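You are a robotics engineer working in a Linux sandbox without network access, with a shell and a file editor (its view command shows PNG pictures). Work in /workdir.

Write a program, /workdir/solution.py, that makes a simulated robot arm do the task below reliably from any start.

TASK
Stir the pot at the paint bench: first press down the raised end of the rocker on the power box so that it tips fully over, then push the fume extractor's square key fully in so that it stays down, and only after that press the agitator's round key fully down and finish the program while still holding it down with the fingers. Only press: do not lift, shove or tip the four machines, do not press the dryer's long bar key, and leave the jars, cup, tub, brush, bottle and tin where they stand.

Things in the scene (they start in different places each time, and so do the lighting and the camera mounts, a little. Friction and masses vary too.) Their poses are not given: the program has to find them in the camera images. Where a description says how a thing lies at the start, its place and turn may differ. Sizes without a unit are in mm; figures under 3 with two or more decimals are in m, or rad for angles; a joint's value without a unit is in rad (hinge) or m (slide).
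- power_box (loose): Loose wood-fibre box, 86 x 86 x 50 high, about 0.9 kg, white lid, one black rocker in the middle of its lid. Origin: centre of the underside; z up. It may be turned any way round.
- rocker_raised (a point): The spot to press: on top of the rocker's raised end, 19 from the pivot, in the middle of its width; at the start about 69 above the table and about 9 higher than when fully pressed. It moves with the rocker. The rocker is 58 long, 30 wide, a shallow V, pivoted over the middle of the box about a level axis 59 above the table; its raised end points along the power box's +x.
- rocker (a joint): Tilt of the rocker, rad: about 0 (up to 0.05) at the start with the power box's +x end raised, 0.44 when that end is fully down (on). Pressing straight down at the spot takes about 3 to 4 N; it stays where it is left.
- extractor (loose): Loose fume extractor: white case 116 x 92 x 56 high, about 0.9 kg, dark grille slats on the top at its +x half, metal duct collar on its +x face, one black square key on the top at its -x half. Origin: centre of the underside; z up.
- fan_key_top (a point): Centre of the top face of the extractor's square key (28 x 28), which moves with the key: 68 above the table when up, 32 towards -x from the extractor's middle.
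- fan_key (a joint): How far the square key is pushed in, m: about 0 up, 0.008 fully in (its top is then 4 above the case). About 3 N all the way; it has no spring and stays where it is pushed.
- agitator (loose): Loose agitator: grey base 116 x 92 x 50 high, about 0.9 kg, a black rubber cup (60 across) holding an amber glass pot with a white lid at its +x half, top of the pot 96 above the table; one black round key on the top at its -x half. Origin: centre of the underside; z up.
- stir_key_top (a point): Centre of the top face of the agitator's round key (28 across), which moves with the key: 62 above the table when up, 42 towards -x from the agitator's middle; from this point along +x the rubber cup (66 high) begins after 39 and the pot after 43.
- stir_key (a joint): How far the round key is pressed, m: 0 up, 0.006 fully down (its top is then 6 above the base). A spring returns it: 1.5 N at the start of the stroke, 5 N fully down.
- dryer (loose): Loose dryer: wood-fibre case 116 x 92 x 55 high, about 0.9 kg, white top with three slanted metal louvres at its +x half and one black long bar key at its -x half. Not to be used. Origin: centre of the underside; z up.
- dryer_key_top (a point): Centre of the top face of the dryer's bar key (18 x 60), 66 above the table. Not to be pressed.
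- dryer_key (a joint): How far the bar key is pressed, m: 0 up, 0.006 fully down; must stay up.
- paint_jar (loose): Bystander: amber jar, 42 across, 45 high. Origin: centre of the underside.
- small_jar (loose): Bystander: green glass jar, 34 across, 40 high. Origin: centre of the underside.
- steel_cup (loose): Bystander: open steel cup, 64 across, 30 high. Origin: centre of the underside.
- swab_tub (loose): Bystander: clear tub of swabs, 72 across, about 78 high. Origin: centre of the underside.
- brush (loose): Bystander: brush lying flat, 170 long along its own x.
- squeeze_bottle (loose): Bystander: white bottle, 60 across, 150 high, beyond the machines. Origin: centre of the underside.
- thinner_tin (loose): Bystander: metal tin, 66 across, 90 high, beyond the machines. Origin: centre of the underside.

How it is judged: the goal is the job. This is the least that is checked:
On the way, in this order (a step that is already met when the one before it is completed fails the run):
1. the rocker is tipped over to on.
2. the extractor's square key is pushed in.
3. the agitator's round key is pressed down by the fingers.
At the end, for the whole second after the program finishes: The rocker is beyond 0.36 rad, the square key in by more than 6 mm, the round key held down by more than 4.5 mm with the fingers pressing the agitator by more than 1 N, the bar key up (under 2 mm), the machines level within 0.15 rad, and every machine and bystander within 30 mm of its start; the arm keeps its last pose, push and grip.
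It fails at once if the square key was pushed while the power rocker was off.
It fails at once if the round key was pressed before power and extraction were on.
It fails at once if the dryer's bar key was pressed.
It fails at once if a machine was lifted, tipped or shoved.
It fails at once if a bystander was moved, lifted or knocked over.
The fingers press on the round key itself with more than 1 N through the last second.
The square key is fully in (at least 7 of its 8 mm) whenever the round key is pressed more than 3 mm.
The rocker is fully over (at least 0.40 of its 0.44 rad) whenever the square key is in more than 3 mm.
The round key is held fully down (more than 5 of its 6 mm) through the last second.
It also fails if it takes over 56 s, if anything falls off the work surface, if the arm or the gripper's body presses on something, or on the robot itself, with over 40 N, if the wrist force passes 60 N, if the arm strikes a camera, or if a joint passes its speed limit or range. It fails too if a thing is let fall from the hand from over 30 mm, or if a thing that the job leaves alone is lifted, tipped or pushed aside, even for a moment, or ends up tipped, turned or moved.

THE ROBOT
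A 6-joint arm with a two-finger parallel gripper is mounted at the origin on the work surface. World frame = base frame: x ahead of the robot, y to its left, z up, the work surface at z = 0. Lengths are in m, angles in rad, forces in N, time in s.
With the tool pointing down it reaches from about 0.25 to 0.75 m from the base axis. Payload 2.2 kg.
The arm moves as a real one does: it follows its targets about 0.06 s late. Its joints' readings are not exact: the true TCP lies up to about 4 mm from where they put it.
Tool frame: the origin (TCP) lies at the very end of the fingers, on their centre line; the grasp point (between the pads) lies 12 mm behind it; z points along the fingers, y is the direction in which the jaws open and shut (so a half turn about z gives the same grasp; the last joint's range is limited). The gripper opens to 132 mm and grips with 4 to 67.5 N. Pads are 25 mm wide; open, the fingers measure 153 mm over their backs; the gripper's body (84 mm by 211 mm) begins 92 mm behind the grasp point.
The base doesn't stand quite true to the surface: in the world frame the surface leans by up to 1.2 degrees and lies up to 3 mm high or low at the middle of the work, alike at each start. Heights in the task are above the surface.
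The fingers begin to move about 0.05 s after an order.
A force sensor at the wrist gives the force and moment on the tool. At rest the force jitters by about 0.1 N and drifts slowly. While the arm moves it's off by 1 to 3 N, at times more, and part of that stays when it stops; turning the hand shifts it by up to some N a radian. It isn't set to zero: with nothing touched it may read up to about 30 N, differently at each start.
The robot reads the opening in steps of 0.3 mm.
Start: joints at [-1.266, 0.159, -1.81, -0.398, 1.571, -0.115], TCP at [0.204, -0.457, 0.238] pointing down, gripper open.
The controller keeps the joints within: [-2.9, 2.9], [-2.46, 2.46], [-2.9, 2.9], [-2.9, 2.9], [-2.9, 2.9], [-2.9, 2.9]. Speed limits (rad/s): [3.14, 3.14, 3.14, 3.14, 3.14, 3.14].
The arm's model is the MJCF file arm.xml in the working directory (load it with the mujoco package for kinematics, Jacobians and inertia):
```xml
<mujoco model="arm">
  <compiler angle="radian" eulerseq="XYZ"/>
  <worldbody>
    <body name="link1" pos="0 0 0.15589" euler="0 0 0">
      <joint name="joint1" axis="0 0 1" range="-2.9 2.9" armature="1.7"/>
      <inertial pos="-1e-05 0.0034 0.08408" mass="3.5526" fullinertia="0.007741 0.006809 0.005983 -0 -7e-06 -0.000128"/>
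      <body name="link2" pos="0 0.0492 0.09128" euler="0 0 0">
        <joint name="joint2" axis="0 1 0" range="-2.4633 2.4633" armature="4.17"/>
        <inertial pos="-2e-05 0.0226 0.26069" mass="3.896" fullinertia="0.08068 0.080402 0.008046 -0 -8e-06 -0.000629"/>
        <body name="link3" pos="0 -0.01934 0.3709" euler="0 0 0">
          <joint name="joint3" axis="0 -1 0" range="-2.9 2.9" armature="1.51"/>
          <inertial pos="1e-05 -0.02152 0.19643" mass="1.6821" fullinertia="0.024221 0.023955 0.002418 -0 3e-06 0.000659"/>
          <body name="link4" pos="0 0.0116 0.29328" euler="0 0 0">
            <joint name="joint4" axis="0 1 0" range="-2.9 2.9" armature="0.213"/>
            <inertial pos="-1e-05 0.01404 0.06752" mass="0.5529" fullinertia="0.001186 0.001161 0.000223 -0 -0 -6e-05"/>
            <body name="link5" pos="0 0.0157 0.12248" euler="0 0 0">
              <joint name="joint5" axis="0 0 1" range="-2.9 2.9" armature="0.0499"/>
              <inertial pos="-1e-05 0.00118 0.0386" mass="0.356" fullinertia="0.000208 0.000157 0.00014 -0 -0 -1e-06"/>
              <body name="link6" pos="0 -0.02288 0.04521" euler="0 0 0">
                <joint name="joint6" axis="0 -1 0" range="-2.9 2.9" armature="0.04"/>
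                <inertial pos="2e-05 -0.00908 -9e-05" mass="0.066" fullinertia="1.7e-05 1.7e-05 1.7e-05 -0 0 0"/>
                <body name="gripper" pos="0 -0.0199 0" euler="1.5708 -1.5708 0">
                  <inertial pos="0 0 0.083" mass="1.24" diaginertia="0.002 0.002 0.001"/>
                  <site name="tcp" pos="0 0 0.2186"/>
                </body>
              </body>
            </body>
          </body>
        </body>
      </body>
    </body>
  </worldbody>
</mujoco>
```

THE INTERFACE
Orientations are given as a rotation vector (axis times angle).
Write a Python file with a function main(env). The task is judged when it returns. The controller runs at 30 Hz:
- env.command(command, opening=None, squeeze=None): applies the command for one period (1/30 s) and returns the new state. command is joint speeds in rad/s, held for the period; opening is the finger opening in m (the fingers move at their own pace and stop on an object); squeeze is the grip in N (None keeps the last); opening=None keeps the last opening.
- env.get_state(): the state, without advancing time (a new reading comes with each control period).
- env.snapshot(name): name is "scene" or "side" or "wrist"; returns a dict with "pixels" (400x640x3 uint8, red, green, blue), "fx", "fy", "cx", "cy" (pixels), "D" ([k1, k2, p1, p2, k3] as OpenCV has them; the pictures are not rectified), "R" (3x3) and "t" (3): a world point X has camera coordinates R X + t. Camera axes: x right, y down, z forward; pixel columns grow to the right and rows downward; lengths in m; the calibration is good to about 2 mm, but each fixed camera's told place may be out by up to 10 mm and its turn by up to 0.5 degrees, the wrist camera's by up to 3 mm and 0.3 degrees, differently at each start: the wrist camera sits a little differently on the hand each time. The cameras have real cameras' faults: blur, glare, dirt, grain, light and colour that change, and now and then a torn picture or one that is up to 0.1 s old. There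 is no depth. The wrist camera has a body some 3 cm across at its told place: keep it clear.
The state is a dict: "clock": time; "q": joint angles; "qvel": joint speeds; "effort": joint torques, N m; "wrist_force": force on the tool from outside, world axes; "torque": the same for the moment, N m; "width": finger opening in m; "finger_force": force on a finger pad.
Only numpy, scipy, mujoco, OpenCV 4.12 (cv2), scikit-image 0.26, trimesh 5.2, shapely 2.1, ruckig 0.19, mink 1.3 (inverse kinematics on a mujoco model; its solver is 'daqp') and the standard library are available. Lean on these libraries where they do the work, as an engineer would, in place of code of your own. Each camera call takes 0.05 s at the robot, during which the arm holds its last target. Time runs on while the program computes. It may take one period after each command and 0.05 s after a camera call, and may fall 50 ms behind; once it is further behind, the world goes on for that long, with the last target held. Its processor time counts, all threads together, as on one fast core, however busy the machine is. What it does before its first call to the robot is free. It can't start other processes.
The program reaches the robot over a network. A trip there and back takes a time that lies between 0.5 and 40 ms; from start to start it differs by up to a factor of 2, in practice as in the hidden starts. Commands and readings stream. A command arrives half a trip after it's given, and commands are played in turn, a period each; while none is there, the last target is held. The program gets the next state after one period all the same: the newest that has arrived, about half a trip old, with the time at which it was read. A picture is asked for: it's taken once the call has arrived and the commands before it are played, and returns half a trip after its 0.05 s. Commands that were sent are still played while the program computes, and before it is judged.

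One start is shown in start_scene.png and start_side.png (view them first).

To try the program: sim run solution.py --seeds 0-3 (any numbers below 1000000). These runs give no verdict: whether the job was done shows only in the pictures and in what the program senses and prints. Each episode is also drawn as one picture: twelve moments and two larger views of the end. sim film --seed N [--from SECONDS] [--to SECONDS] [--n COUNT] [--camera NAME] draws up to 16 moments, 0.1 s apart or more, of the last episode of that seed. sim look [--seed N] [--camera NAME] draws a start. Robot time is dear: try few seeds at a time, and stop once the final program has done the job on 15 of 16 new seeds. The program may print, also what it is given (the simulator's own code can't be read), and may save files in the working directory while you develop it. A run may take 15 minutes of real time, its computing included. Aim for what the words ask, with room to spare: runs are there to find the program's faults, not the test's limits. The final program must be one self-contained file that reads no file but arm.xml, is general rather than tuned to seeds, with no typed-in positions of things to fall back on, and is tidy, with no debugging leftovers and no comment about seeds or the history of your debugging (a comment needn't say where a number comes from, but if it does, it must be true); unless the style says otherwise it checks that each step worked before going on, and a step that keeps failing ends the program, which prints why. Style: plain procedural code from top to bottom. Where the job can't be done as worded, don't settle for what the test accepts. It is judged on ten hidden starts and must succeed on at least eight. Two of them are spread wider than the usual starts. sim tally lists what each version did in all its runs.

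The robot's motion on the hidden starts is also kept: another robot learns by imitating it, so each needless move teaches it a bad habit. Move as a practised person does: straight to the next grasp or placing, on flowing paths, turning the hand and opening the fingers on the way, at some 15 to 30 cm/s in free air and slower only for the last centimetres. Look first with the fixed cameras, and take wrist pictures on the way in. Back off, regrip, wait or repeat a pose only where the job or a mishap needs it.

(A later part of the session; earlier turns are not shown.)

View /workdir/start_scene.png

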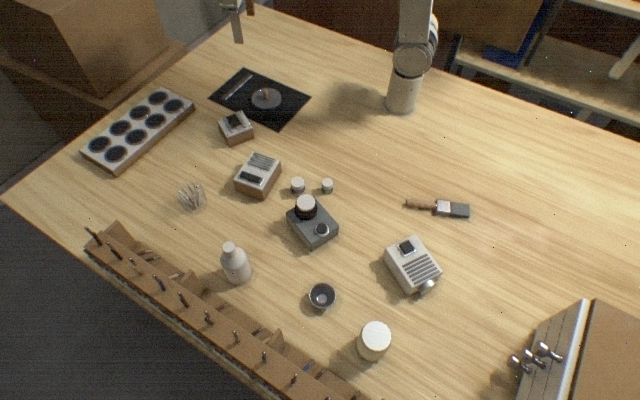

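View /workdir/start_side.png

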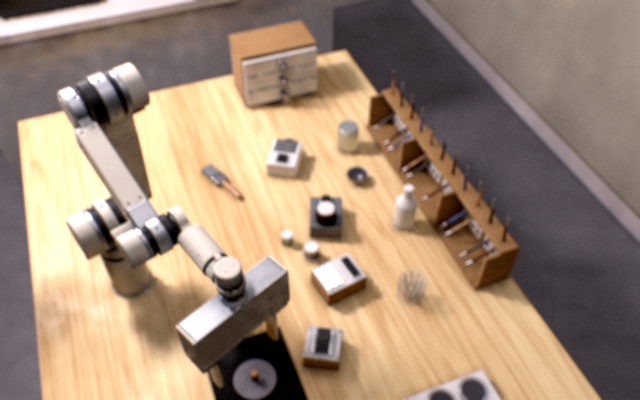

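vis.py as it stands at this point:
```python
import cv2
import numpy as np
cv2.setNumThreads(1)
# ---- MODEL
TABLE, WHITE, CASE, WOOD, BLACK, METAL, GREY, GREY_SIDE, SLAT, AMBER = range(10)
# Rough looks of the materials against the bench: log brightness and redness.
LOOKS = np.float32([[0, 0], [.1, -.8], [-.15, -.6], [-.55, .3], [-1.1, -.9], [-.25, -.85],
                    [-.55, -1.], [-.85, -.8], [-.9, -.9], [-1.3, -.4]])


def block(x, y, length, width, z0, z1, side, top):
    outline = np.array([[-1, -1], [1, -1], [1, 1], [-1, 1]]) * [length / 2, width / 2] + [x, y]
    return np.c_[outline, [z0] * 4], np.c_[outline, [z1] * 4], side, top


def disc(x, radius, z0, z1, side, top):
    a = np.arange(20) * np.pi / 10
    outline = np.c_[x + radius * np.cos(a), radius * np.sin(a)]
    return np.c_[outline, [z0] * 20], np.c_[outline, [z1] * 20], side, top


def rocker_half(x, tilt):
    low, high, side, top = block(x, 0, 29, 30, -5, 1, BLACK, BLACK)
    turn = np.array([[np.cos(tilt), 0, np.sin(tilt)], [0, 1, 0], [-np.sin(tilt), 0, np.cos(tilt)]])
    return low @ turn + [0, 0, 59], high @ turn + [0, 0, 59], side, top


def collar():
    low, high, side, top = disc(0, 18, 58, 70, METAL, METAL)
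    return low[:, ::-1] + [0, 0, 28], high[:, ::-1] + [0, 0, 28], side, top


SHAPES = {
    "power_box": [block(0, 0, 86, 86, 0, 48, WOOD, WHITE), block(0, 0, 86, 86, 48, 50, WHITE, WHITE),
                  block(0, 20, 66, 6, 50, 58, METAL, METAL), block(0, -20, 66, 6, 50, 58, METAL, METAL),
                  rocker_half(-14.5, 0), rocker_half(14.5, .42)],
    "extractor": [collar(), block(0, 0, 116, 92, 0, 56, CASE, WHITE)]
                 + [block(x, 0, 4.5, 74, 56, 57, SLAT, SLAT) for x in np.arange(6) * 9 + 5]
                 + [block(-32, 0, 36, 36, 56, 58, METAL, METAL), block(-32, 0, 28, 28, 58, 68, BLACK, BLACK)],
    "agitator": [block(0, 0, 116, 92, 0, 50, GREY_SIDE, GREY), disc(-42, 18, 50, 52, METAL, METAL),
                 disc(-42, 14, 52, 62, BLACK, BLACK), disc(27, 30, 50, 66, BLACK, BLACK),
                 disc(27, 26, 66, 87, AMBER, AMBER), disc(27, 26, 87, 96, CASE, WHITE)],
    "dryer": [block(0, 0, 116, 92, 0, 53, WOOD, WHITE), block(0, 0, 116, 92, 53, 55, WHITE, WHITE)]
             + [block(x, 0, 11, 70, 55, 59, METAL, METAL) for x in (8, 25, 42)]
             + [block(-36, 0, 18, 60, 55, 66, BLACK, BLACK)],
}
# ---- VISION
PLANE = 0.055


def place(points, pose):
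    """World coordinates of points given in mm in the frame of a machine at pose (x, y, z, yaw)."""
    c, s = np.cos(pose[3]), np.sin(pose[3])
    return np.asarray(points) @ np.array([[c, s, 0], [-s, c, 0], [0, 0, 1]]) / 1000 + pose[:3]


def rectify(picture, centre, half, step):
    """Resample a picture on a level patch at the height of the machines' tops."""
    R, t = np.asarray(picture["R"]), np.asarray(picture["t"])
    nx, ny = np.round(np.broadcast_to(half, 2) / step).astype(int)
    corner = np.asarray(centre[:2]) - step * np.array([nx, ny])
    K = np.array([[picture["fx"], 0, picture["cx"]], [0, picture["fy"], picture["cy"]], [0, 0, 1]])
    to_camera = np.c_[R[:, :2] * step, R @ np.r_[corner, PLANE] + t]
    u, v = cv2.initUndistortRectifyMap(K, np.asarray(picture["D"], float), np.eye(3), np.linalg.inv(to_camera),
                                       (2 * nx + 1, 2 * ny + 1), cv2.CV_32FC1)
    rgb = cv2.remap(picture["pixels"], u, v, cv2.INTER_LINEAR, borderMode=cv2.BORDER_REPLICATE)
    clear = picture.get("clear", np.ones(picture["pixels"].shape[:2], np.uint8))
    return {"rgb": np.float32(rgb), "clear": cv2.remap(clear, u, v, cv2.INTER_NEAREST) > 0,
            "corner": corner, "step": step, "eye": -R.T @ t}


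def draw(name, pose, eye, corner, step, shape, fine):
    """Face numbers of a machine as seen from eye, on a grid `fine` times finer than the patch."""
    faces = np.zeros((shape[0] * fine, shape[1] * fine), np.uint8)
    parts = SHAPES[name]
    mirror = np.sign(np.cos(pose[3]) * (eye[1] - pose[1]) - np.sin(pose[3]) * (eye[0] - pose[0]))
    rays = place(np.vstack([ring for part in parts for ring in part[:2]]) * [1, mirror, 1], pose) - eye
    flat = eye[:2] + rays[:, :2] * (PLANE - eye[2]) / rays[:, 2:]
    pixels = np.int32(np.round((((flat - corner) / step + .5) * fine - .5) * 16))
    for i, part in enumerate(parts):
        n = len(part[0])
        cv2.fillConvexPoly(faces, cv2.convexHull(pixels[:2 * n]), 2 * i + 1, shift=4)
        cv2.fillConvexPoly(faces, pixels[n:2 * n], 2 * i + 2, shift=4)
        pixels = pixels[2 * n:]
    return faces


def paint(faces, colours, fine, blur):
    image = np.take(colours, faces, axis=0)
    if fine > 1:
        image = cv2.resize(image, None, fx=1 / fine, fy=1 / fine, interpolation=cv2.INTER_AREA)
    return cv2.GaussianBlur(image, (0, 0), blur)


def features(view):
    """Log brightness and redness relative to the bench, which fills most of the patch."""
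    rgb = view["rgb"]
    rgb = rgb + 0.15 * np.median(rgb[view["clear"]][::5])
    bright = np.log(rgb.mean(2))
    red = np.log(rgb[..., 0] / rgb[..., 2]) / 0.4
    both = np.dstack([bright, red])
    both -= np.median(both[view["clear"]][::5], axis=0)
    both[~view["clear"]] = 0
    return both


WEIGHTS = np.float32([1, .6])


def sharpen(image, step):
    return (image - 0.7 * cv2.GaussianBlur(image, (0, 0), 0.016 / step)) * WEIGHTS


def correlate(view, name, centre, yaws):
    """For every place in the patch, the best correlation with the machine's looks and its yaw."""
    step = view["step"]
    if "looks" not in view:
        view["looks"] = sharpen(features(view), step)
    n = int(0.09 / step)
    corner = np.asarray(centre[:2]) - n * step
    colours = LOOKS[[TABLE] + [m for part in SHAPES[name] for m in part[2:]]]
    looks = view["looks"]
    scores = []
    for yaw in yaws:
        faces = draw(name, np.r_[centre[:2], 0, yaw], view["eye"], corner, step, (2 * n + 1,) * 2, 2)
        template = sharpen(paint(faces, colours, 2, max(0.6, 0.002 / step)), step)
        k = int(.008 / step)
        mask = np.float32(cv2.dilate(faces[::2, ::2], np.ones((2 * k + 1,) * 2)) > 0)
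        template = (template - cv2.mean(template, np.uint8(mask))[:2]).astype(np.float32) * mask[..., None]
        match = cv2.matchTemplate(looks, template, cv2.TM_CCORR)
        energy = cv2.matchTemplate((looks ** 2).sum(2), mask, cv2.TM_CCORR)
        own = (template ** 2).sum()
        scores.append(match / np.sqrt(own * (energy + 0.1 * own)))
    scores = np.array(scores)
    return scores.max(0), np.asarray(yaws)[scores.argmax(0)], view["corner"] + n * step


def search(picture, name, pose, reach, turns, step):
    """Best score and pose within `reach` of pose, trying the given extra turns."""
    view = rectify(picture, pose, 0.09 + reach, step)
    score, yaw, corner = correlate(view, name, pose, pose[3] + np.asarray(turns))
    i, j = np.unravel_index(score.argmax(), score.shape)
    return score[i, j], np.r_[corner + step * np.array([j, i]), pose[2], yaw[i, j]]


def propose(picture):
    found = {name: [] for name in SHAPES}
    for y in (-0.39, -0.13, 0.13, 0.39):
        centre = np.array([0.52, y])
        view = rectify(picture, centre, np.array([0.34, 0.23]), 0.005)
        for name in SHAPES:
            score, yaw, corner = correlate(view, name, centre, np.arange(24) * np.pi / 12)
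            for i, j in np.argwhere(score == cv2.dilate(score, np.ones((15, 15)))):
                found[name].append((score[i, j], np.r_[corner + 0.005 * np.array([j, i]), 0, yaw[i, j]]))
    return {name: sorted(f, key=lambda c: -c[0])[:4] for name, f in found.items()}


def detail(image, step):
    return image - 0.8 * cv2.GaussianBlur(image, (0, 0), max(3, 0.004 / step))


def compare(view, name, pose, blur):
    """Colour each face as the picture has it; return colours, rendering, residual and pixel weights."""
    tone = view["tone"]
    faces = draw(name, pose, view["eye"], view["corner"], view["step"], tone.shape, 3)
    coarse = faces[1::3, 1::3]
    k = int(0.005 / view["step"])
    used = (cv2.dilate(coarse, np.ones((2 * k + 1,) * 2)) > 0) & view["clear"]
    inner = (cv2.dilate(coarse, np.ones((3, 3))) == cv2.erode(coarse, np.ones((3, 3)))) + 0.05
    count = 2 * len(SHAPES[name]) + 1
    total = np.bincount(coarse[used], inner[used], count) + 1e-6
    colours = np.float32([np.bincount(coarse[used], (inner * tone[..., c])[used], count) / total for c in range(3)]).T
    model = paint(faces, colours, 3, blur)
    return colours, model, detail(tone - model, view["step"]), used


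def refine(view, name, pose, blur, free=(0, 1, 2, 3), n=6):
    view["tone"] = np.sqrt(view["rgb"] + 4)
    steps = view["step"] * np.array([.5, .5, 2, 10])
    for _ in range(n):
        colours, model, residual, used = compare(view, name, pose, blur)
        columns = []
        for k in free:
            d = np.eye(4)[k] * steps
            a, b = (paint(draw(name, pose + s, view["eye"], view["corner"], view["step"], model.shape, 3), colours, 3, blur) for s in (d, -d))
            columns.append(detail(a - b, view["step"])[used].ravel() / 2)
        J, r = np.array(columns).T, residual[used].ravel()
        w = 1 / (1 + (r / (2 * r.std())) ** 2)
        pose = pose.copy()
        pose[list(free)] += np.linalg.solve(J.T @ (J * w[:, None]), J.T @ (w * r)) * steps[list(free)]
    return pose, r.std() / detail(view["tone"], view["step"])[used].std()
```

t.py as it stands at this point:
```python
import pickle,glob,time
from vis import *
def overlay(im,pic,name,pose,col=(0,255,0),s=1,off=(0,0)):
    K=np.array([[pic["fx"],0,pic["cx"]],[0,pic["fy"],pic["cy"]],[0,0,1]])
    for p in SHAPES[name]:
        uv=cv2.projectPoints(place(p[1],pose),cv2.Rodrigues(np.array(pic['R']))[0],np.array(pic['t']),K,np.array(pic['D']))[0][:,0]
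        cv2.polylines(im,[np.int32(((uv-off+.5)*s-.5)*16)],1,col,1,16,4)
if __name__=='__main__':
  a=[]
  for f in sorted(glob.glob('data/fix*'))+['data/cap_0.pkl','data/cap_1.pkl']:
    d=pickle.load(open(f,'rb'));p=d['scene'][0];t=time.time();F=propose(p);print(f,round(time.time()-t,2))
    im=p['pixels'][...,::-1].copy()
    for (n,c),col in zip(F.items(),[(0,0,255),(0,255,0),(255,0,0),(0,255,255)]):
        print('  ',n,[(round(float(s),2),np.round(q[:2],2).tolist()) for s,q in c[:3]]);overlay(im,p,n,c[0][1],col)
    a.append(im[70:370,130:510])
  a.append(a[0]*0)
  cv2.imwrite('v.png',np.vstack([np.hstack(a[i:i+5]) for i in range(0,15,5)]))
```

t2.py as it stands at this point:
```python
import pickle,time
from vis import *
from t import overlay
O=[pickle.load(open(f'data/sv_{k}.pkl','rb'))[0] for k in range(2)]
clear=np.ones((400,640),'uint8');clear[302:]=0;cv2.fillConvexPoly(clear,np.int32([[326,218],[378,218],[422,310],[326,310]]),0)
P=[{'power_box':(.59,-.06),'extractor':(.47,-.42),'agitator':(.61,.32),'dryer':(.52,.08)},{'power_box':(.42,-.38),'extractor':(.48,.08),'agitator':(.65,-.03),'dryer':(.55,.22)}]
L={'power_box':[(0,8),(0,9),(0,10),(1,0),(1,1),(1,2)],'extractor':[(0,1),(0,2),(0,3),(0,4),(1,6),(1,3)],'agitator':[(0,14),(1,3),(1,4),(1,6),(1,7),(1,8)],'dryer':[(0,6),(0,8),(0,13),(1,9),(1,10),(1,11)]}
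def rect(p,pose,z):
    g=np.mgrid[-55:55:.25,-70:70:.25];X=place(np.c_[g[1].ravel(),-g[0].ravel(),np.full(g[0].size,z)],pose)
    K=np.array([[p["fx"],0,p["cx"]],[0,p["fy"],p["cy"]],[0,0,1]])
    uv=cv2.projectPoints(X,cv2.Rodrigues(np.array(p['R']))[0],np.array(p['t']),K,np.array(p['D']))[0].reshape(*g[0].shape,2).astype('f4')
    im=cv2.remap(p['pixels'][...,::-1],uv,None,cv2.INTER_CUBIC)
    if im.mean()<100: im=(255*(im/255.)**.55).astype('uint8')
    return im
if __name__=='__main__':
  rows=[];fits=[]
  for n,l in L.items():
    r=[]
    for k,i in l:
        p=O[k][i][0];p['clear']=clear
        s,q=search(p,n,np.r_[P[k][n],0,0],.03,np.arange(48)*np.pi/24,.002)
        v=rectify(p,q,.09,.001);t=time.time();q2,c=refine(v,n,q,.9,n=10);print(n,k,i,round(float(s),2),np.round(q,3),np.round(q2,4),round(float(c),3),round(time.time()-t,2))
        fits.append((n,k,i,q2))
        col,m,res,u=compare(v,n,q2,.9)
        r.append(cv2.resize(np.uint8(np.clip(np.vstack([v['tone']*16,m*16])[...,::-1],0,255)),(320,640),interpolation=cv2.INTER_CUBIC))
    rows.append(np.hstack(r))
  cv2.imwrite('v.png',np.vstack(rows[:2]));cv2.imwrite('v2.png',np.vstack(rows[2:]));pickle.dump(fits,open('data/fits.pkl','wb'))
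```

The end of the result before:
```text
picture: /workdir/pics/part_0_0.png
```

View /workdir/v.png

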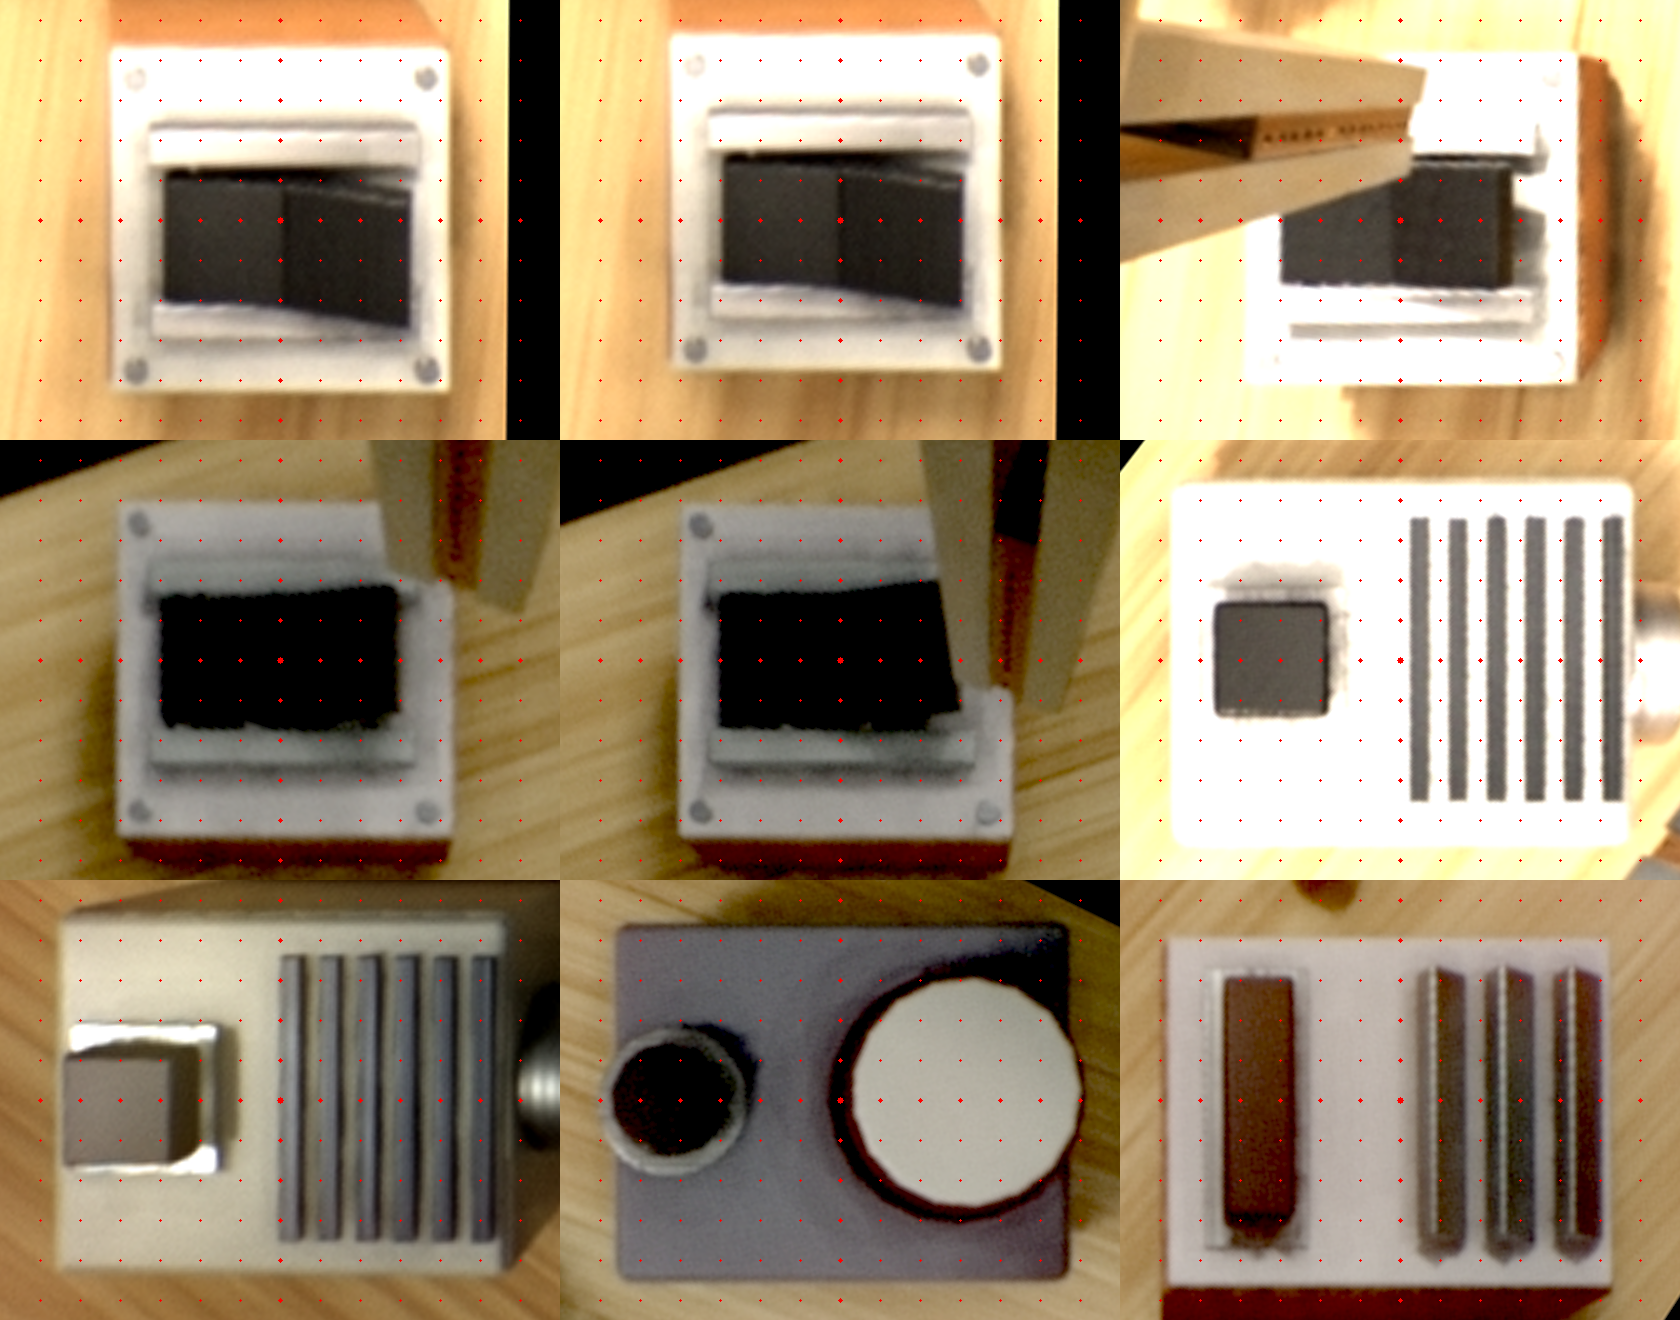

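```bash
cd /workdir; python - <<'E'
s=open('vis.py').read()
a=s.index('SHAPES = {');b=s.index('# ---- VISION')
s=s[:a]+'''SHAPES = {
    "power_box": [block(0, 0, 86, 86, 0, 50, WOOD, WHITE), block(0, -21, 66, 8, 50, 57, METAL, METAL),
                  rocker_half(-14.5, 0), rocker_half(14.5, .42), block(0, 21, 66, 8, 50, 57, METAL, METAL)],
    "extractor": [collar(), block(0, 0, 116, 92, 0, 56, CASE, WHITE)]
                 + [block(x, 0, 4, 70, 56, 58, SLAT, SLAT) for x in np.linspace(5, 53, 6)]
                 + [block(-32, 0, 37, 37, 56, 58, METAL, METAL), block(-32, 0, 28, 28, 58, 68, BLACK, BLACK)],
    "agitator": [block(0, 0, 116, 92, 0, 50, GREY_SIDE, GREY), disc(-42, 18.5, 50, 53, METAL, METAL),
                 disc(-42, 14, 53, 62, BLACK, BLACK), disc(27, 30, 50, 66, BLACK, BLACK),
                 disc(27, 26, 66, 89, AMBER, AMBER), disc(27, 24, 89, 96, CASE, WHITE)],
    "dryer": [block(0, 0, 116, 92, 0, 55, WOOD, WHITE)]
             + [block(x, 0, 12, 68, 55, 58, METAL, METAL) for x in (10.5, 27, 43.5)]
             + [block(-35, 0, 25, 67, 55, 57, METAL, METAL), block(-35, 0, 18, 60, 57, 66, BLACK, BLACK)],
}
'''+s[b:]
a=s.index('WEIGHTS =');b=s.index('def search')
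s=s[:a]+'''W=[1,.6,.25,.7,.06]
def channels(looks, step):
    """Brightness, redness and two channels of edge direction that ignore which side is the darker."""
    gx, gy = (cv2.Sobel(looks, -1, *d, scale=1 / 8) * np.float32([1, W[1]]) for d in ((1, 0), (0, 1)))
    xx, yy, xy = (a[..., 0] + a[..., 1] for a in (gx * gx, gy * gy, gx * gy))
    gain = W[2] / (xx + yy + W[4] ** 2)
    local = looks - W[3] * cv2.blur(looks, (int(0.025 / step) * 2 + 1,) * 2)
    return np.array([local[..., 0], W[1] * local[..., 1], gain * (xx - yy), gain * 2 * xy])


def correlate(view, name, centre, yaws):
    """For every place in the patch, the best correlation with the machine's looks and its yaw."""
    step, (rows, cols) = view["step"], view["clear"].shape
    size = [fft.next_fast_len(k, real=True) for k in (rows, cols)]
    if "spectrum" not in view:
        seen = channels(features(view), step) * view["clear"]
        view["spectrum"] = fft.rfft2(np.vstack([seen, [(seen ** 2).sum(0)]]), size)
    n = round(0.09 / step)
    corner = np.asarray(centre[:2]) - n * step
    colours = LOOKS[[TABLE] + [m for part in SHAPES[name] for m in part[2:]]]
    rim = np.ones((2 * round(0.006 / step) + 1,) * 2)
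    scores = []
    for yaw in yaws:
        faces = draw(name, np.r_[centre[:2], 0, yaw], view["eye"], corner, step, (2 * n + 1,) * 2, 2)
        mask = np.float32(cv2.dilate(faces[::2, ::2], rim) > 0)
        template = channels(paint(faces, colours, 2, max(0.5, 0.0016 / step)), step) * mask
        product = view["spectrum"] * fft.rfft2(np.vstack([template, [mask]]), size).conj()
        match, energy = fft.irfft2([product[:4].sum(0), product[4]], size)[:, :rows - 2 * n, :cols - 2 * n]
        own = (template ** 2).sum()
        scores.append(match / np.sqrt(own * (energy + 0.1 * own)))
    scores = np.array(scores)
    return scores.max(0), np.asarray(yaws)[scores.argmax(0)], view["corner"] + n * step


'''+s[b:]
s=s.replace('import numpy as np\n','import numpy as np\nfrom scipy import fft\n')
open('vis.py','w').write(s)
E
cat > t4.py <<'E'
import pickle,glob,time
from vis import *
from t import overlay
T={};S={};a=[]
for f in sorted(glob.glob('data/fix*'))+['data/cap_0.pkl','data/cap_1.pkl']:
    d=pickle.load(open(f,'rb'));p=d['scene'][0];t=time.process_time();F=propose(p);print(f,round(time.process_time()-t,2))
    im=p['pixels'][...,::-1].copy();T[f]={}
    for (n,c),col in zip(F.items(),[(0,0,255),(0,255,0),(255,0,0),(0,255,255)]):
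        R=[search(p,n,q,.015,np.arange(-2,3)*.08,.0025) for s,q in c]
        R2=[search(d['side'][0],n,q,.03,[0],.0025) for s,q in R]
        print('  ',n,[(round(float(a[0]),2),round(float(b[0]),2),round(float(e[0]),2)) for a,b,e in zip(c,R,R2)])
        q=max(R,key=lambda r:r[0])[1];v=rectify(p,q,.1,.002);q,_=refine(v,n,q,1.,free=(0,1,3));T[f][n]=q;overlay(im,p,n,q,col)
        fa=draw(n,q,v['eye'],v['corner'],v['step'],v['clear'].shape,1);fe=features(rectify(p,q,.14,.002))[20:-20,20:-20]
        for i,m in enumerate([TABLE]+[m for part in SHAPES[n] for m in part[2:]]):
            if (fa==i).sum()>25:S.setdefault((n,i,m),[]).append(np.median(fe[fa==i],0))
    a.append(im[70:370,130:510])
a.append(a[0]*0)
cv2.imwrite('v.png',np.vstack([np.hstack(a[i:i+5]) for i in range(0,15,5)]))
for k in sorted(S):print(k,len(S[k]),np.round(np.median(S[k],0),2),np.round(np.std(S[k],0),2))
pickle.dump(T,open('data/truth.pkl','wb'))
E
OMP_NUM_THREADS=1 python t4.py
```

View /workdir/v.png

```text
data/fix_26664.pkl 0.78
   power_box [(0.68, 0.76, 0.66), (0.54, 0.53, 0.48), (0.53, 0.52, 0.23), (0.52, 0.54, 0.51)]
   extractor [(0.63, 0.69, 0.61), (0.47, 0.48, 0.25), (0.46, 0.48, 0.25), (0.46, 0.42, 0.4)]
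   agitator [(0.66, 0.72, 0.58), (0.58, 0.57, 0.43), (0.53, 0.12, 0.16), (0.53, 0.1, 0.19)]
   dryer [(0.65, 0.75, 0.69), (0.5, 0.48, 0.43), (0.5, 0.75, 0.69), (0.49, 0.52, 0.31)]
data/fix_27272.pkl 0.58
   power_box [(0.69, 0.68, 0.68), (0.55, 0.59, 0.44), (0.54, 0.56, 0.52), (0.5, 0.48, 0.46)]
   extractor [(0.65, 0.74, 0.58), (0.46, 0.39, 0.27), (0.46, 0.45, 0.32), (0.46, 0.44, 0.37)]
   agitator [(0.73, 0.74, 0.62), (0.57, 0.33, 0.3), (0.56, 0.18, 0.23), (0.53, 0.54, 0.48)]
   dryer [(0.72, 0.8, 0.66), (0.69, 0.8, 0.66), (0.51, 0.57, 0.41), (0.49, 0.38, 0.2)]
data/fix_28866.pkl 0.66
   power_box [(0.72, 0.72, 0.74), (0.57, 0.54, 0.44), (0.54, 0.48, 0.44), (0.48, 0.43, 0.34)]
   extractor [(0.62, 0.71, 0.68), (0.47, 0.41, 0.42), (0.46, 0.49, 0.46), (0.45, 0.31, 0.25)]
   agitator [(0.7, 0.71, 0.68), (0.59, 0.59, 0.52), (0.54, 0.08, 0.31), (0.54, 0.18, 0.24)]
   dryer [(0.77, 0.77, 0.79), (0.71, 0.77, 0.79), (0.53, 0.48, 0.51), (0.52, 0.51, 0.49)]
data/fix_30415.pkl 0.42
   power_box [(0.76, 0.77, 0.79), (0.46, 0.42, 0.37), (0.46, 0.44, 0.23), (0.46, 0.39, 0.34)]
   extractor [(0.45, 0.57, 0.66), (0.42, 0.39, 0.48), (0.4, 0.26, 0.15), (0.4, 0.3, 0.03)]
   agitator [(0.71, 0.73, 0.72), (0.53, 0.59, 0.56), (0.45, 0.21, 0.23), (0.44, 0.25, 0.25)]
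   dryer [(0.55, 0.49, 0.75), (0.5, 0.49, 0.56), (0.48, 0.47, 0.44), (0.47, 0.49, 0.27)]
data/fix_30693.pkl 0.78
   power_box [(0.71, 0.73, 0.8), (0.7, 0.73, 0.8), (0.56, 0.54, 0.46), (0.55, 0.55, 0.44)]
   extractor [(0.63, 0.52, 0.69), (0.48, 0.39, 0.35), (0.47, 0.4, 0.32), (0.42, 0.31, 0.22)]
   agitator [(0.76, 0.74, 0.73), (0.53, 0.07, 0.26), (0.49, 0.28, 0.29), (0.41, 0.23, 0.21)]
   dryer [(0.69, 0.75, 0.77), (0.51, 0.5, 0.42), (0.48, 0.52, 0.44), (0.45, 0.34, 0.19)]
data/fix_30907.pkl 0.79
   power_box [(0.79, 0.81, 0.8), (0.49, 0.45, 0.35), (0.49, 0.51, 0.47), (0.47, 0.48, 0.53)]
   extractor [(0.63, 0.77, 0.66), (0.49, 0.48, 0.47), (0.48, 0.48, 0.47), (0.43, 0.4, 0.16)]
   agitator [(0.7, 0.66, 0.73), (0.56, 0.27, 0.26), (0.53, 0.03, 0.36), (0.51, 0.18, 0.23)]
   dryer [(0.73, 0.75, 0.76), (0.56, 0.53, 0.43), (0.48, 0.38, 0.22), (0.47, 0.48, 0.4)]
data/fix_30949.pkl 0.41
   power_box [(0.8, 0.82, 0.7), (0.52, 0.5, 0.37), (0.51, 0.5, 0.38), (0.48, 0.49, 0.44)]
   extractor [(0.74, 0.8, 0.57), (0.55, 0.48, 0.26), (0.54, 0.53, 0.3), (0.44, 0.48, 0.28)]
   agitator [(0.71, 0.72, 0.6), (0.59, 0.29, 0.32), (0.56, 0.05, 0.26), (0.55, 0.11, 0.26)]
   dryer [(0.65, 0.74, 0.63), (0.65, 0.74, 0.63), (0.54, 0.5, 0.39), (0.52, 0.48, 0.49)]
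data/fix_31672.pkl 0.41
   power_box [(0.7, 0.81, 0.66), (0.53, 0.54, 0.56), (0.53, 0.55, 0.56), (0.52, 0.48, 0.43)]
   extractor [(0.67, 0.68, 0.52), (0.5, 0.48, 0.27), (0.44, 0.44, 0.39), (0.44, 0.33, 0.27)]
   agitator [(0.63, 0.7, 0.68), (0.58, 0.25, 0.32), (0.57, 0.14, 0.2), (0.53, 0.02, 0.3)]
   dryer [(0.76, 0.82, 0.7), (0.48, 0.5, 0.36), (0.46, 0.33, 0.26), (0.43, 0.41, 0.56)]
data/fix_31675.pkl 0.79
   power_box [(0.85, 0.84, 0.81), (0.56, 0.57, 0.57), (0.51, 0.51, 0.39), (0.51, 0.47, 0.35)]
   extractor [(0.61, 0.73, 0.67), (0.48, 0.44, 0.42), (0.43, 0.44, 0.43), (0.43, 0.35, 0.19)]
   agitator [(0.69, 0.71, 0.77), (0.56, 0.21, 0.29), (0.56, 0.32, 0.3), (0.46, 0.25, 0.29)]
   dryer [(0.68, 0.7, 0.75), (0.5, 0.5, 0.41), (0.47, 0.37, 0.22), (0.46, 0.44, 0.37)]
data/fix_31898.pkl 0.62
   power_box [(0.79, 0.82, 0.67), (0.55, 0.46, 0.39), (0.51, 0.49, 0.37), (0.47, 0.41, 0.34)]
   extractor [(0.76, 0.74, 0.4), (0.52, 0.53, 0.31), (0.45, 0.39, 0.34), (0.42, 0.34, 0.17)]
   agitator [(0.72, 0.7, 0.63), (0.57, 0.3, 0.31), (0.53, 0.52, 0.5), (0.52, 0.07, 0.4)]
   dryer [(0.66, 0.67, 0.54), (0.54, 0.67, 0.54), (0.48, 0.39, 0.21), (0.46, 0.43, 0.46)]
data/fix_33585.pkl 0.65
   power_box [(0.75, 0.79, 0.64), (0.71, 0.79, 0.64), (0.52, 0.53, 0.47), (0.52, 0.47, 0.32)]
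   extractor [(0.6, 0.66, 0.62), (0.51, 0.45, 0.38), (0.45, 0.44, 0.43), (0.41, 0.37, 0.14)]
   agitator [(0.72, 0.74, 0.75), (0.55, 0.36, 0.29), (0.55, 0.2, 0.25), (0.53, 0.04, 0.37)]
   dryer [(0.63, 0.72, 0.65), (0.54, 0.53, 0.38), (0.52, 0.47, 0.49), (0.51, 0.51, 0.58)]
data/fix_34511.pkl 0.43
   power_box [(0.77, 0.77, 0.77), (0.52, 0.54, 0.52), (0.5, 0.53, 0.5), (0.48, 0.47, 0.37)]
   extractor [(0.6, 0.57, 0.63), (0.44, 0.39, 0.41), (0.42, 0.43, 0.33), (0.41, 0.35, 0.0)]
   agitator [(0.68, 0.75, 0.71), (0.58, 0.18, 0.27), (0.54, 0.35, 0.28), (0.41, 0.39, 0.29)]
   dryer [(0.75, 0.79, 0.71), (0.52, 0.5, 0.57), (0.49, 0.49, 0.49), (0.48, 0.49, 0.45)]
data/cap_0.pkl 0.67
   power_box [(0.78, 0.79, 0.8), (0.52, 0.52, 0.42), (0.51, 0.54, 0.47), (0.51, 0.52, 0.43)]
   extractor [(0.63, 0.69, 0.65), (0.47, 0.42, 0.47), (0.45, 0.44, 0.44), (0.44, 0.2, 0.29)]
   agitator [(0.72, 0.76, 0.75), (0.57, 0.2, 0.26), (0.55, 0.32, 0.28), (0.55, 0.54, 0.55)]
   dryer [(0.73, 0.75, 0.74), (0.5, 0.5, 0.44), (0.47, 0.44, 0.47), (0.46, 0.44, 0.27)]
data/cap_1.pkl 0.4
   power_box [(0.77, 0.8, 0.69), (0.51, 0.48, 0.48), (0.49, 0.45, 0.34), (0.48, 0.48, 0.42)]
   extractor [(0.69, 0.72, 0.65), (0.5, 0.54, 0.47), (0.43, 0.32, 0.19), (0.43, 0.44, 0.26)]
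   agitator [(0.74, 0.72, 0.72), (0.58, 0.05, 0.32), (0.57, 0.33, 0.29), (0.56, 0.55, 0.52)]
   dryer [(0.74, 0.81, 0.7), (0.52, 0.54, 0.44), (0.49, 0.49, 0.43), (0.48, 0.5, 0.31)]
('agitator', 0, 0) 14 [0.01 0.01] [0.02 0.03]
('agitator', 1, 7) 14 [-0.43 -0.27] [0.12 0.16]
('agitator', 2, 6) 14 [-0.21 -0.79] [0.07 0.09]
('agitator', 4, 5) 14 [-0.19 -0.75] [0.12 0.09]
('agitator', 5, 4) 13 [-0.57 -0.73] [0.16 0.1 ]
('agitator', 6, 4) 14 [-0.62 -0.67] [0.15 0.17]
('agitator', 7, 4) 14 [-1.  -0.6] [0.19 0.18]
('agitator', 8, 4) 14 [-1.02 -0.46] [0.13 0.27]
('agitator', 9, 9) 14 [-1.03 -0.2 ] [0.1  0.31]
('agitator', 10, 9) 14 [-0.54 -0.37] [0.21 0.26]
('agitator', 11, 2) 14 [-0.19 -0.42] [0.24 0.27]
('agitator', 12, 1) 14 [ 0.23 -0.73] [0.07 0.07]
('dryer', 0, 0) 14 [-0.01  0.02] [0.03 0.02]
('dryer', 1, 3) 14 [-0.62  0.28] [0.17 0.18]
('dryer', 2, 1) 14 [ 0.1  -0.62] [0.08 0.04]
('dryer', 3, 5) 4 [-0.12 -0.75] [0.13 0.02]
('dryer', 4, 5) 14 [-0.02 -0.76] [0.22 0.08]
('dryer', 5, 5) 5 [-0.12 -0.77] [0.02 0.03]
('dryer', 6, 5) 14 [-0.11 -0.8 ] [0.22 0.07]
('dryer', 7, 5) 6 [-0.09 -0.72] [0.03 0.12]
('dryer', 8, 5) 14 [-0.09 -0.75] [0.21 0.07]
('dryer', 9, 5) 4 [-0.05 -0.6 ] [0.13 0.03]
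('dryer', 10, 5) 14 [-0.04 -0.73] [0.17 0.11]
('dryer', 11, 4) 12 [-0.32 -0.76] [0.27 0.16]
('dryer', 12, 4) 14 [-0.68 -0.75] [0.16 0.15]
('extractor', 0, 0) 14 [-0.01  0.02] [0.05 0.05]
('extractor', 1, 5) 5 [-0.34 -0.65] [0.17 0.06]
('extractor', 2, 5) 12 [-0.19 -0.5 ] [0.14 0.3 ]
('extractor', 3, 2) 14 [-0.09 -0.28] [0.13 0.13]
('extractor', 4, 1) 14 [ 0.15 -0.69] [0.08 0.09]
('extractor', 5, 8) 1 [-0.09 -0.69] [0. 0.]
('extractor', 6, 8) 14 [-0.31 -0.67] [0.14 0.11]
('extractor', 7, 8) 1 [-0.24 -0.73] [0. 0.]
('extractor', 8, 8) 14 [-0.32 -0.75] [0.13 0.08]
('extractor', 9, 8) 3 [-0.26 -0.76] [0.06 0.1 ]
('extractor', 10, 8) 14 [-0.34 -0.75] [0.12 0.08]
('extractor', 11, 8) 3 [-0.28 -0.66] [0.12 0.05]
('extractor', 12, 8) 14 [-0.37 -0.75] [0.12 0.08]
('extractor', 13, 8) 2 [-0.18 -0.75] [0.1  0.05]
('extractor', 14, 8) 14 [-0.36 -0.75] [0.11 0.08]
('extractor', 15, 8) 1 [-0.32 -0.65] [0. 0.]
('extractor', 16, 8) 14 [-0.38 -0.66] [0.11 0.1 ]
('extractor', 17, 5) 2 [ 0.12 -0.47] [0.01 0.1 ]
('extractor', 18, 5) 14 [-0.   -0.74] [0.14 0.13]
('extractor', 19, 4) 14 [-0.31 -0.74] [0.16 0.18]
('extractor', 20, 4) 14 [-0.63 -0.7 ] [0.17 0.13]
('power_box', 0, 0) 14 [0.   0.01] [0.04 0.01]
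('power_box', 1, 3) 14 [-0.51  0.35] [0.18 0.16]
('power_box', 2, 1) 14 [ 0.08 -0.62] [0.07 0.05]
('power_box', 4, 5) 14 [-0.07 -0.78] [0.2  0.08]
('power_box', 5, 4) 5 [-0.33 -0.66] [0.19 0.1 ]
('power_box', 6, 4) 14 [-0.68 -0.72] [0.18 0.17]
('power_box', 7, 4) 10 [-0.63 -0.62] [0.16 0.13]
('power_box', 8, 4) 14 [-0.76 -0.73] [0.15 0.13]
('power_box', 9, 5) 10 [-0.04 -0.74] [0.08 0.08]
('power_box', 10, 5) 14 [-0.03 -0.78] [0.2  0.12]
```

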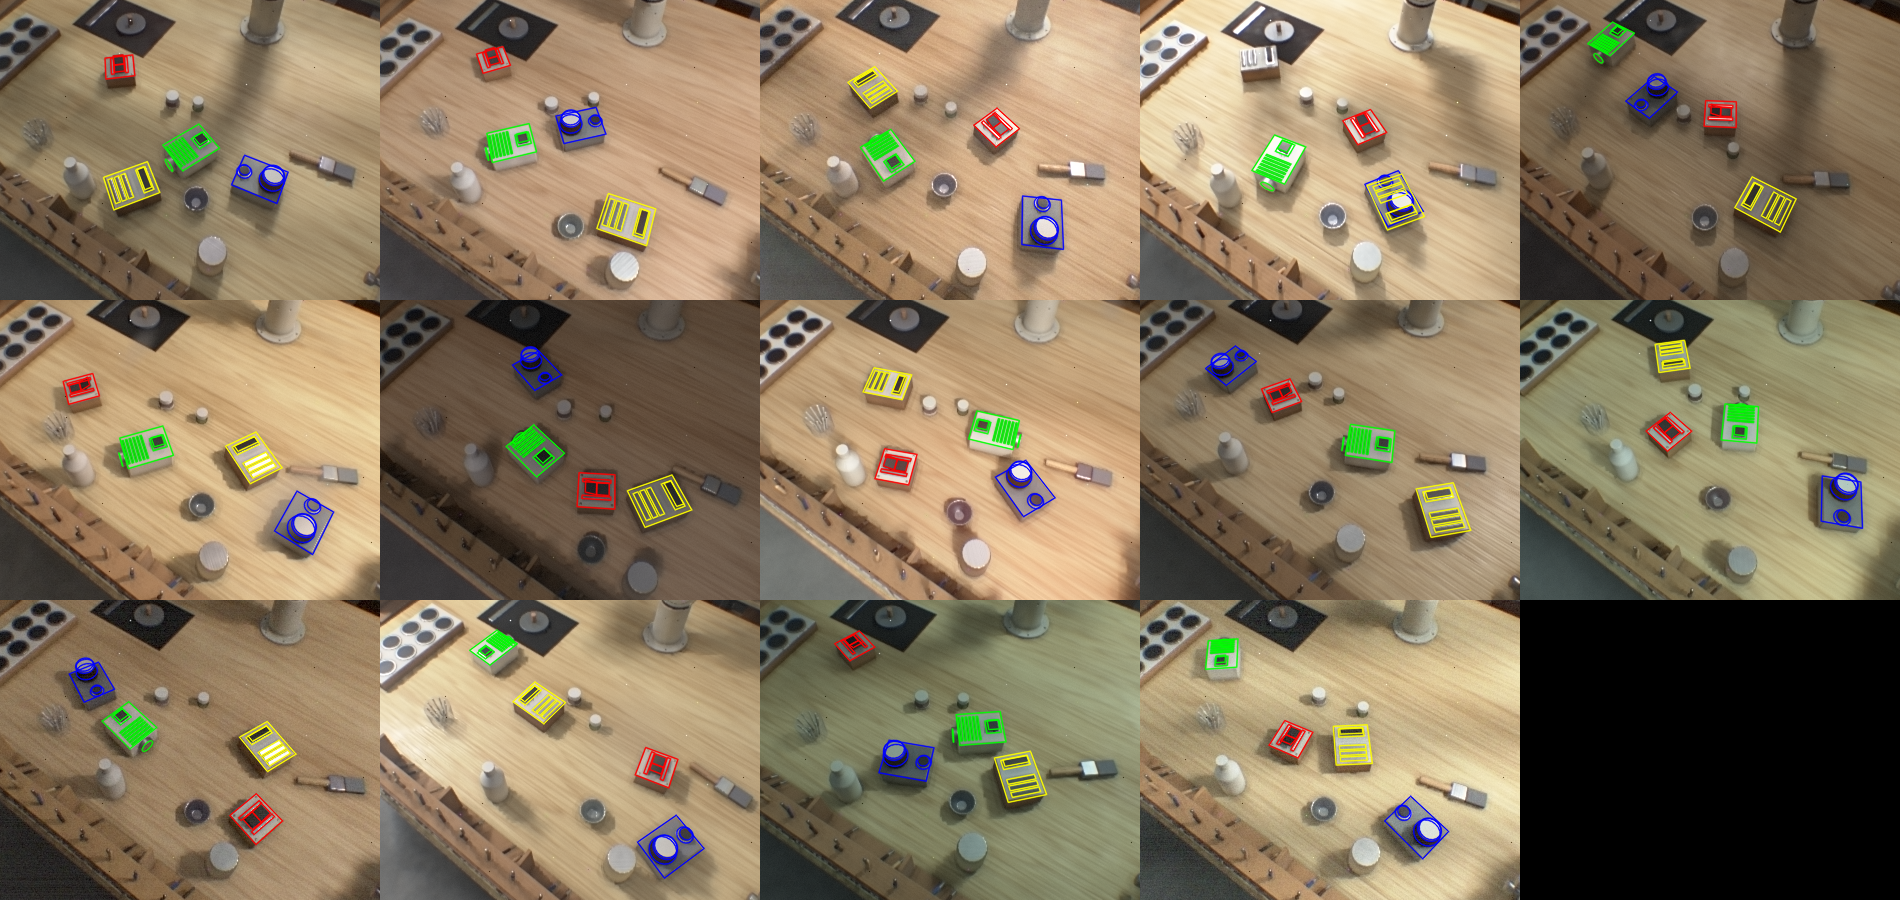

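```bash
cd /workdir; python - <<'E'
s=open('vis.py').read()
a=s.index('LOOKS =');b=s.index('def block')
s=s[:a]+'''LOOKS = np.float32([[0, 0], [.15, -.66], [-.1, -.3], [-.58, .32], [-.75, -.72], [-.08, -.76],
                    [-.22, -.8], [-.45, -.3], [-.6, -.75], [-1.05, -.3]])


'''+s[b:]
open('vis.py','w').write(s)
E
cat > t5.py <<'E'
import pickle,time
from vis import *
from t2 import O,clear
T=pickle.load(open('data/truth.pkl','rb'));n='power_box'
def ev(p,q,step,blur,free=(0,1,3)):
    v=rectify(p,q,.085,step);out=[];ims=[]
    for k in (0,1):
        q2,c=refine(v,n,q+[0,0,0,k*np.pi],blur,free=free,n=4);col,m,r,u=compare(v,n,q2,blur);ims.append(m)
        if k==0:
            f=draw(n,q2,v['eye'],v['corner'],step,u.shape,1);f2=draw(n,q2+[0,0,0,np.pi],v['eye'],v['corner'],step,u.shape,1)
            z=cv2.dilate(np.uint8(((f>4)&(f<9))|((f2>4)&(f2<9))),np.ones((5,5)))>0
            z&=v['clear']
        out.append(((r[u]**2).mean(),(r[z]**2).mean()))
    o=np.array(out);e=np.log(o[1]/o[0])
    im=np.hstack([v['tone']]+ims);im=np.uint8(np.clip(im/im.max()*255,0,255))[...,::-1]
    return np.round(e,2),cv2.resize(im,(480,160),interpolation=cv2.INTER_CUBIC)
r=[]
for f,t in T.items():
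    d=pickle.load(open(f,'rb'));q=t[n];o=[]
    for cam,blur in (('scene',1.2),('side',1.8)):
        p=dict(d[cam][0]);p['pixels']=np.mean([x['pixels'] for x in d[cam][:2]],0).astype('uint8')
        s,q1=search(p,n,q,.03,[0],.0025);o.append(ev(p,q1,.0015,blur))
    print(f,np.round(q,2),o[0][0],o[1][0]);r.append(np.hstack([o[0][1],o[1][1]]))
cv2.imwrite('v.png',np.hstack([np.vstack(r[:7]),np.vstack(r[7:])]))
for nn,k,i,q in pickle.load(open('data/fits.pkl','rb')):
    if nn==n:
        p=O[k][i][0];p['clear']=clear;q=q.copy();q[2]=0;q[3]=[.157,1.227][k];print(k,i,ev(p,q,.001,.8,(0,1,2,3))[0])
E
OMP_NUM_THREADS=1 python t5.py
```

View /workdir/v.png

```text
data/fix_26664.pkl [ 0.41 -0.28  0.    3.85] [0.35 0.93] [0.24 0.89]
data/fix_27272.pkl [ 0.4  -0.33  0.    4.04] [0.4  0.84] [-0.   -0.05]
data/fix_28866.pkl [0.44 0.11 0.   4.41] [0.28 0.56] [0.3 0.8]
data/fix_30415.pkl [0.45 0.06 0.   4.14] [0.46 0.79] [0.21 0.47]
data/fix_30693.pkl [ 0.44 -0.    0.    5.28] [0.5  0.76] [0.25 0.58]
data/fix_30907.pkl [ 0.58 -0.32  0.    2.52] [0.55 1.  ] [0.18 0.61]
data/fix_30949.pkl [0.63 0.14 0.   5.22] [0.33 0.84] [0.13 0.58]
data/fix_31672.pkl [ 0.7  -0.06  0.    5.1 ] [0.45 1.06] [0.06 0.2 ]
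data/fix_31675.pkl [ 0.53 -0.15  0.    2.61] [0.5  1.14] [0.14 0.48]
data/fix_31898.pkl [ 0.59 -0.09  0.    4.51] [0.56 1.15] [ 0.01 -0.01]
data/fix_33585.pkl [0.63 0.25 0.   2.87] [-0.03 -0.04] [-0.06 -0.02]
data/fix_34511.pkl [0.48 0.23 0.   0.22] [0.16 0.46] [0.11 0.17]
data/cap_0.pkl [ 0.42 -0.38  0.    1.22] [0.4 0.8] [0.42 1.13]
data/cap_1.pkl [ 0.59 -0.06  0.    0.15] [0.31 0.61] [0.12 0.44]
0 8 [0.54 0.77]
0 9 [-0.    0.14]
0 10 [0.07 0.15]
1 0 [0.03 0.07]
1 1 [0.09 0.32]
1 2 [0.12 0.53]
```

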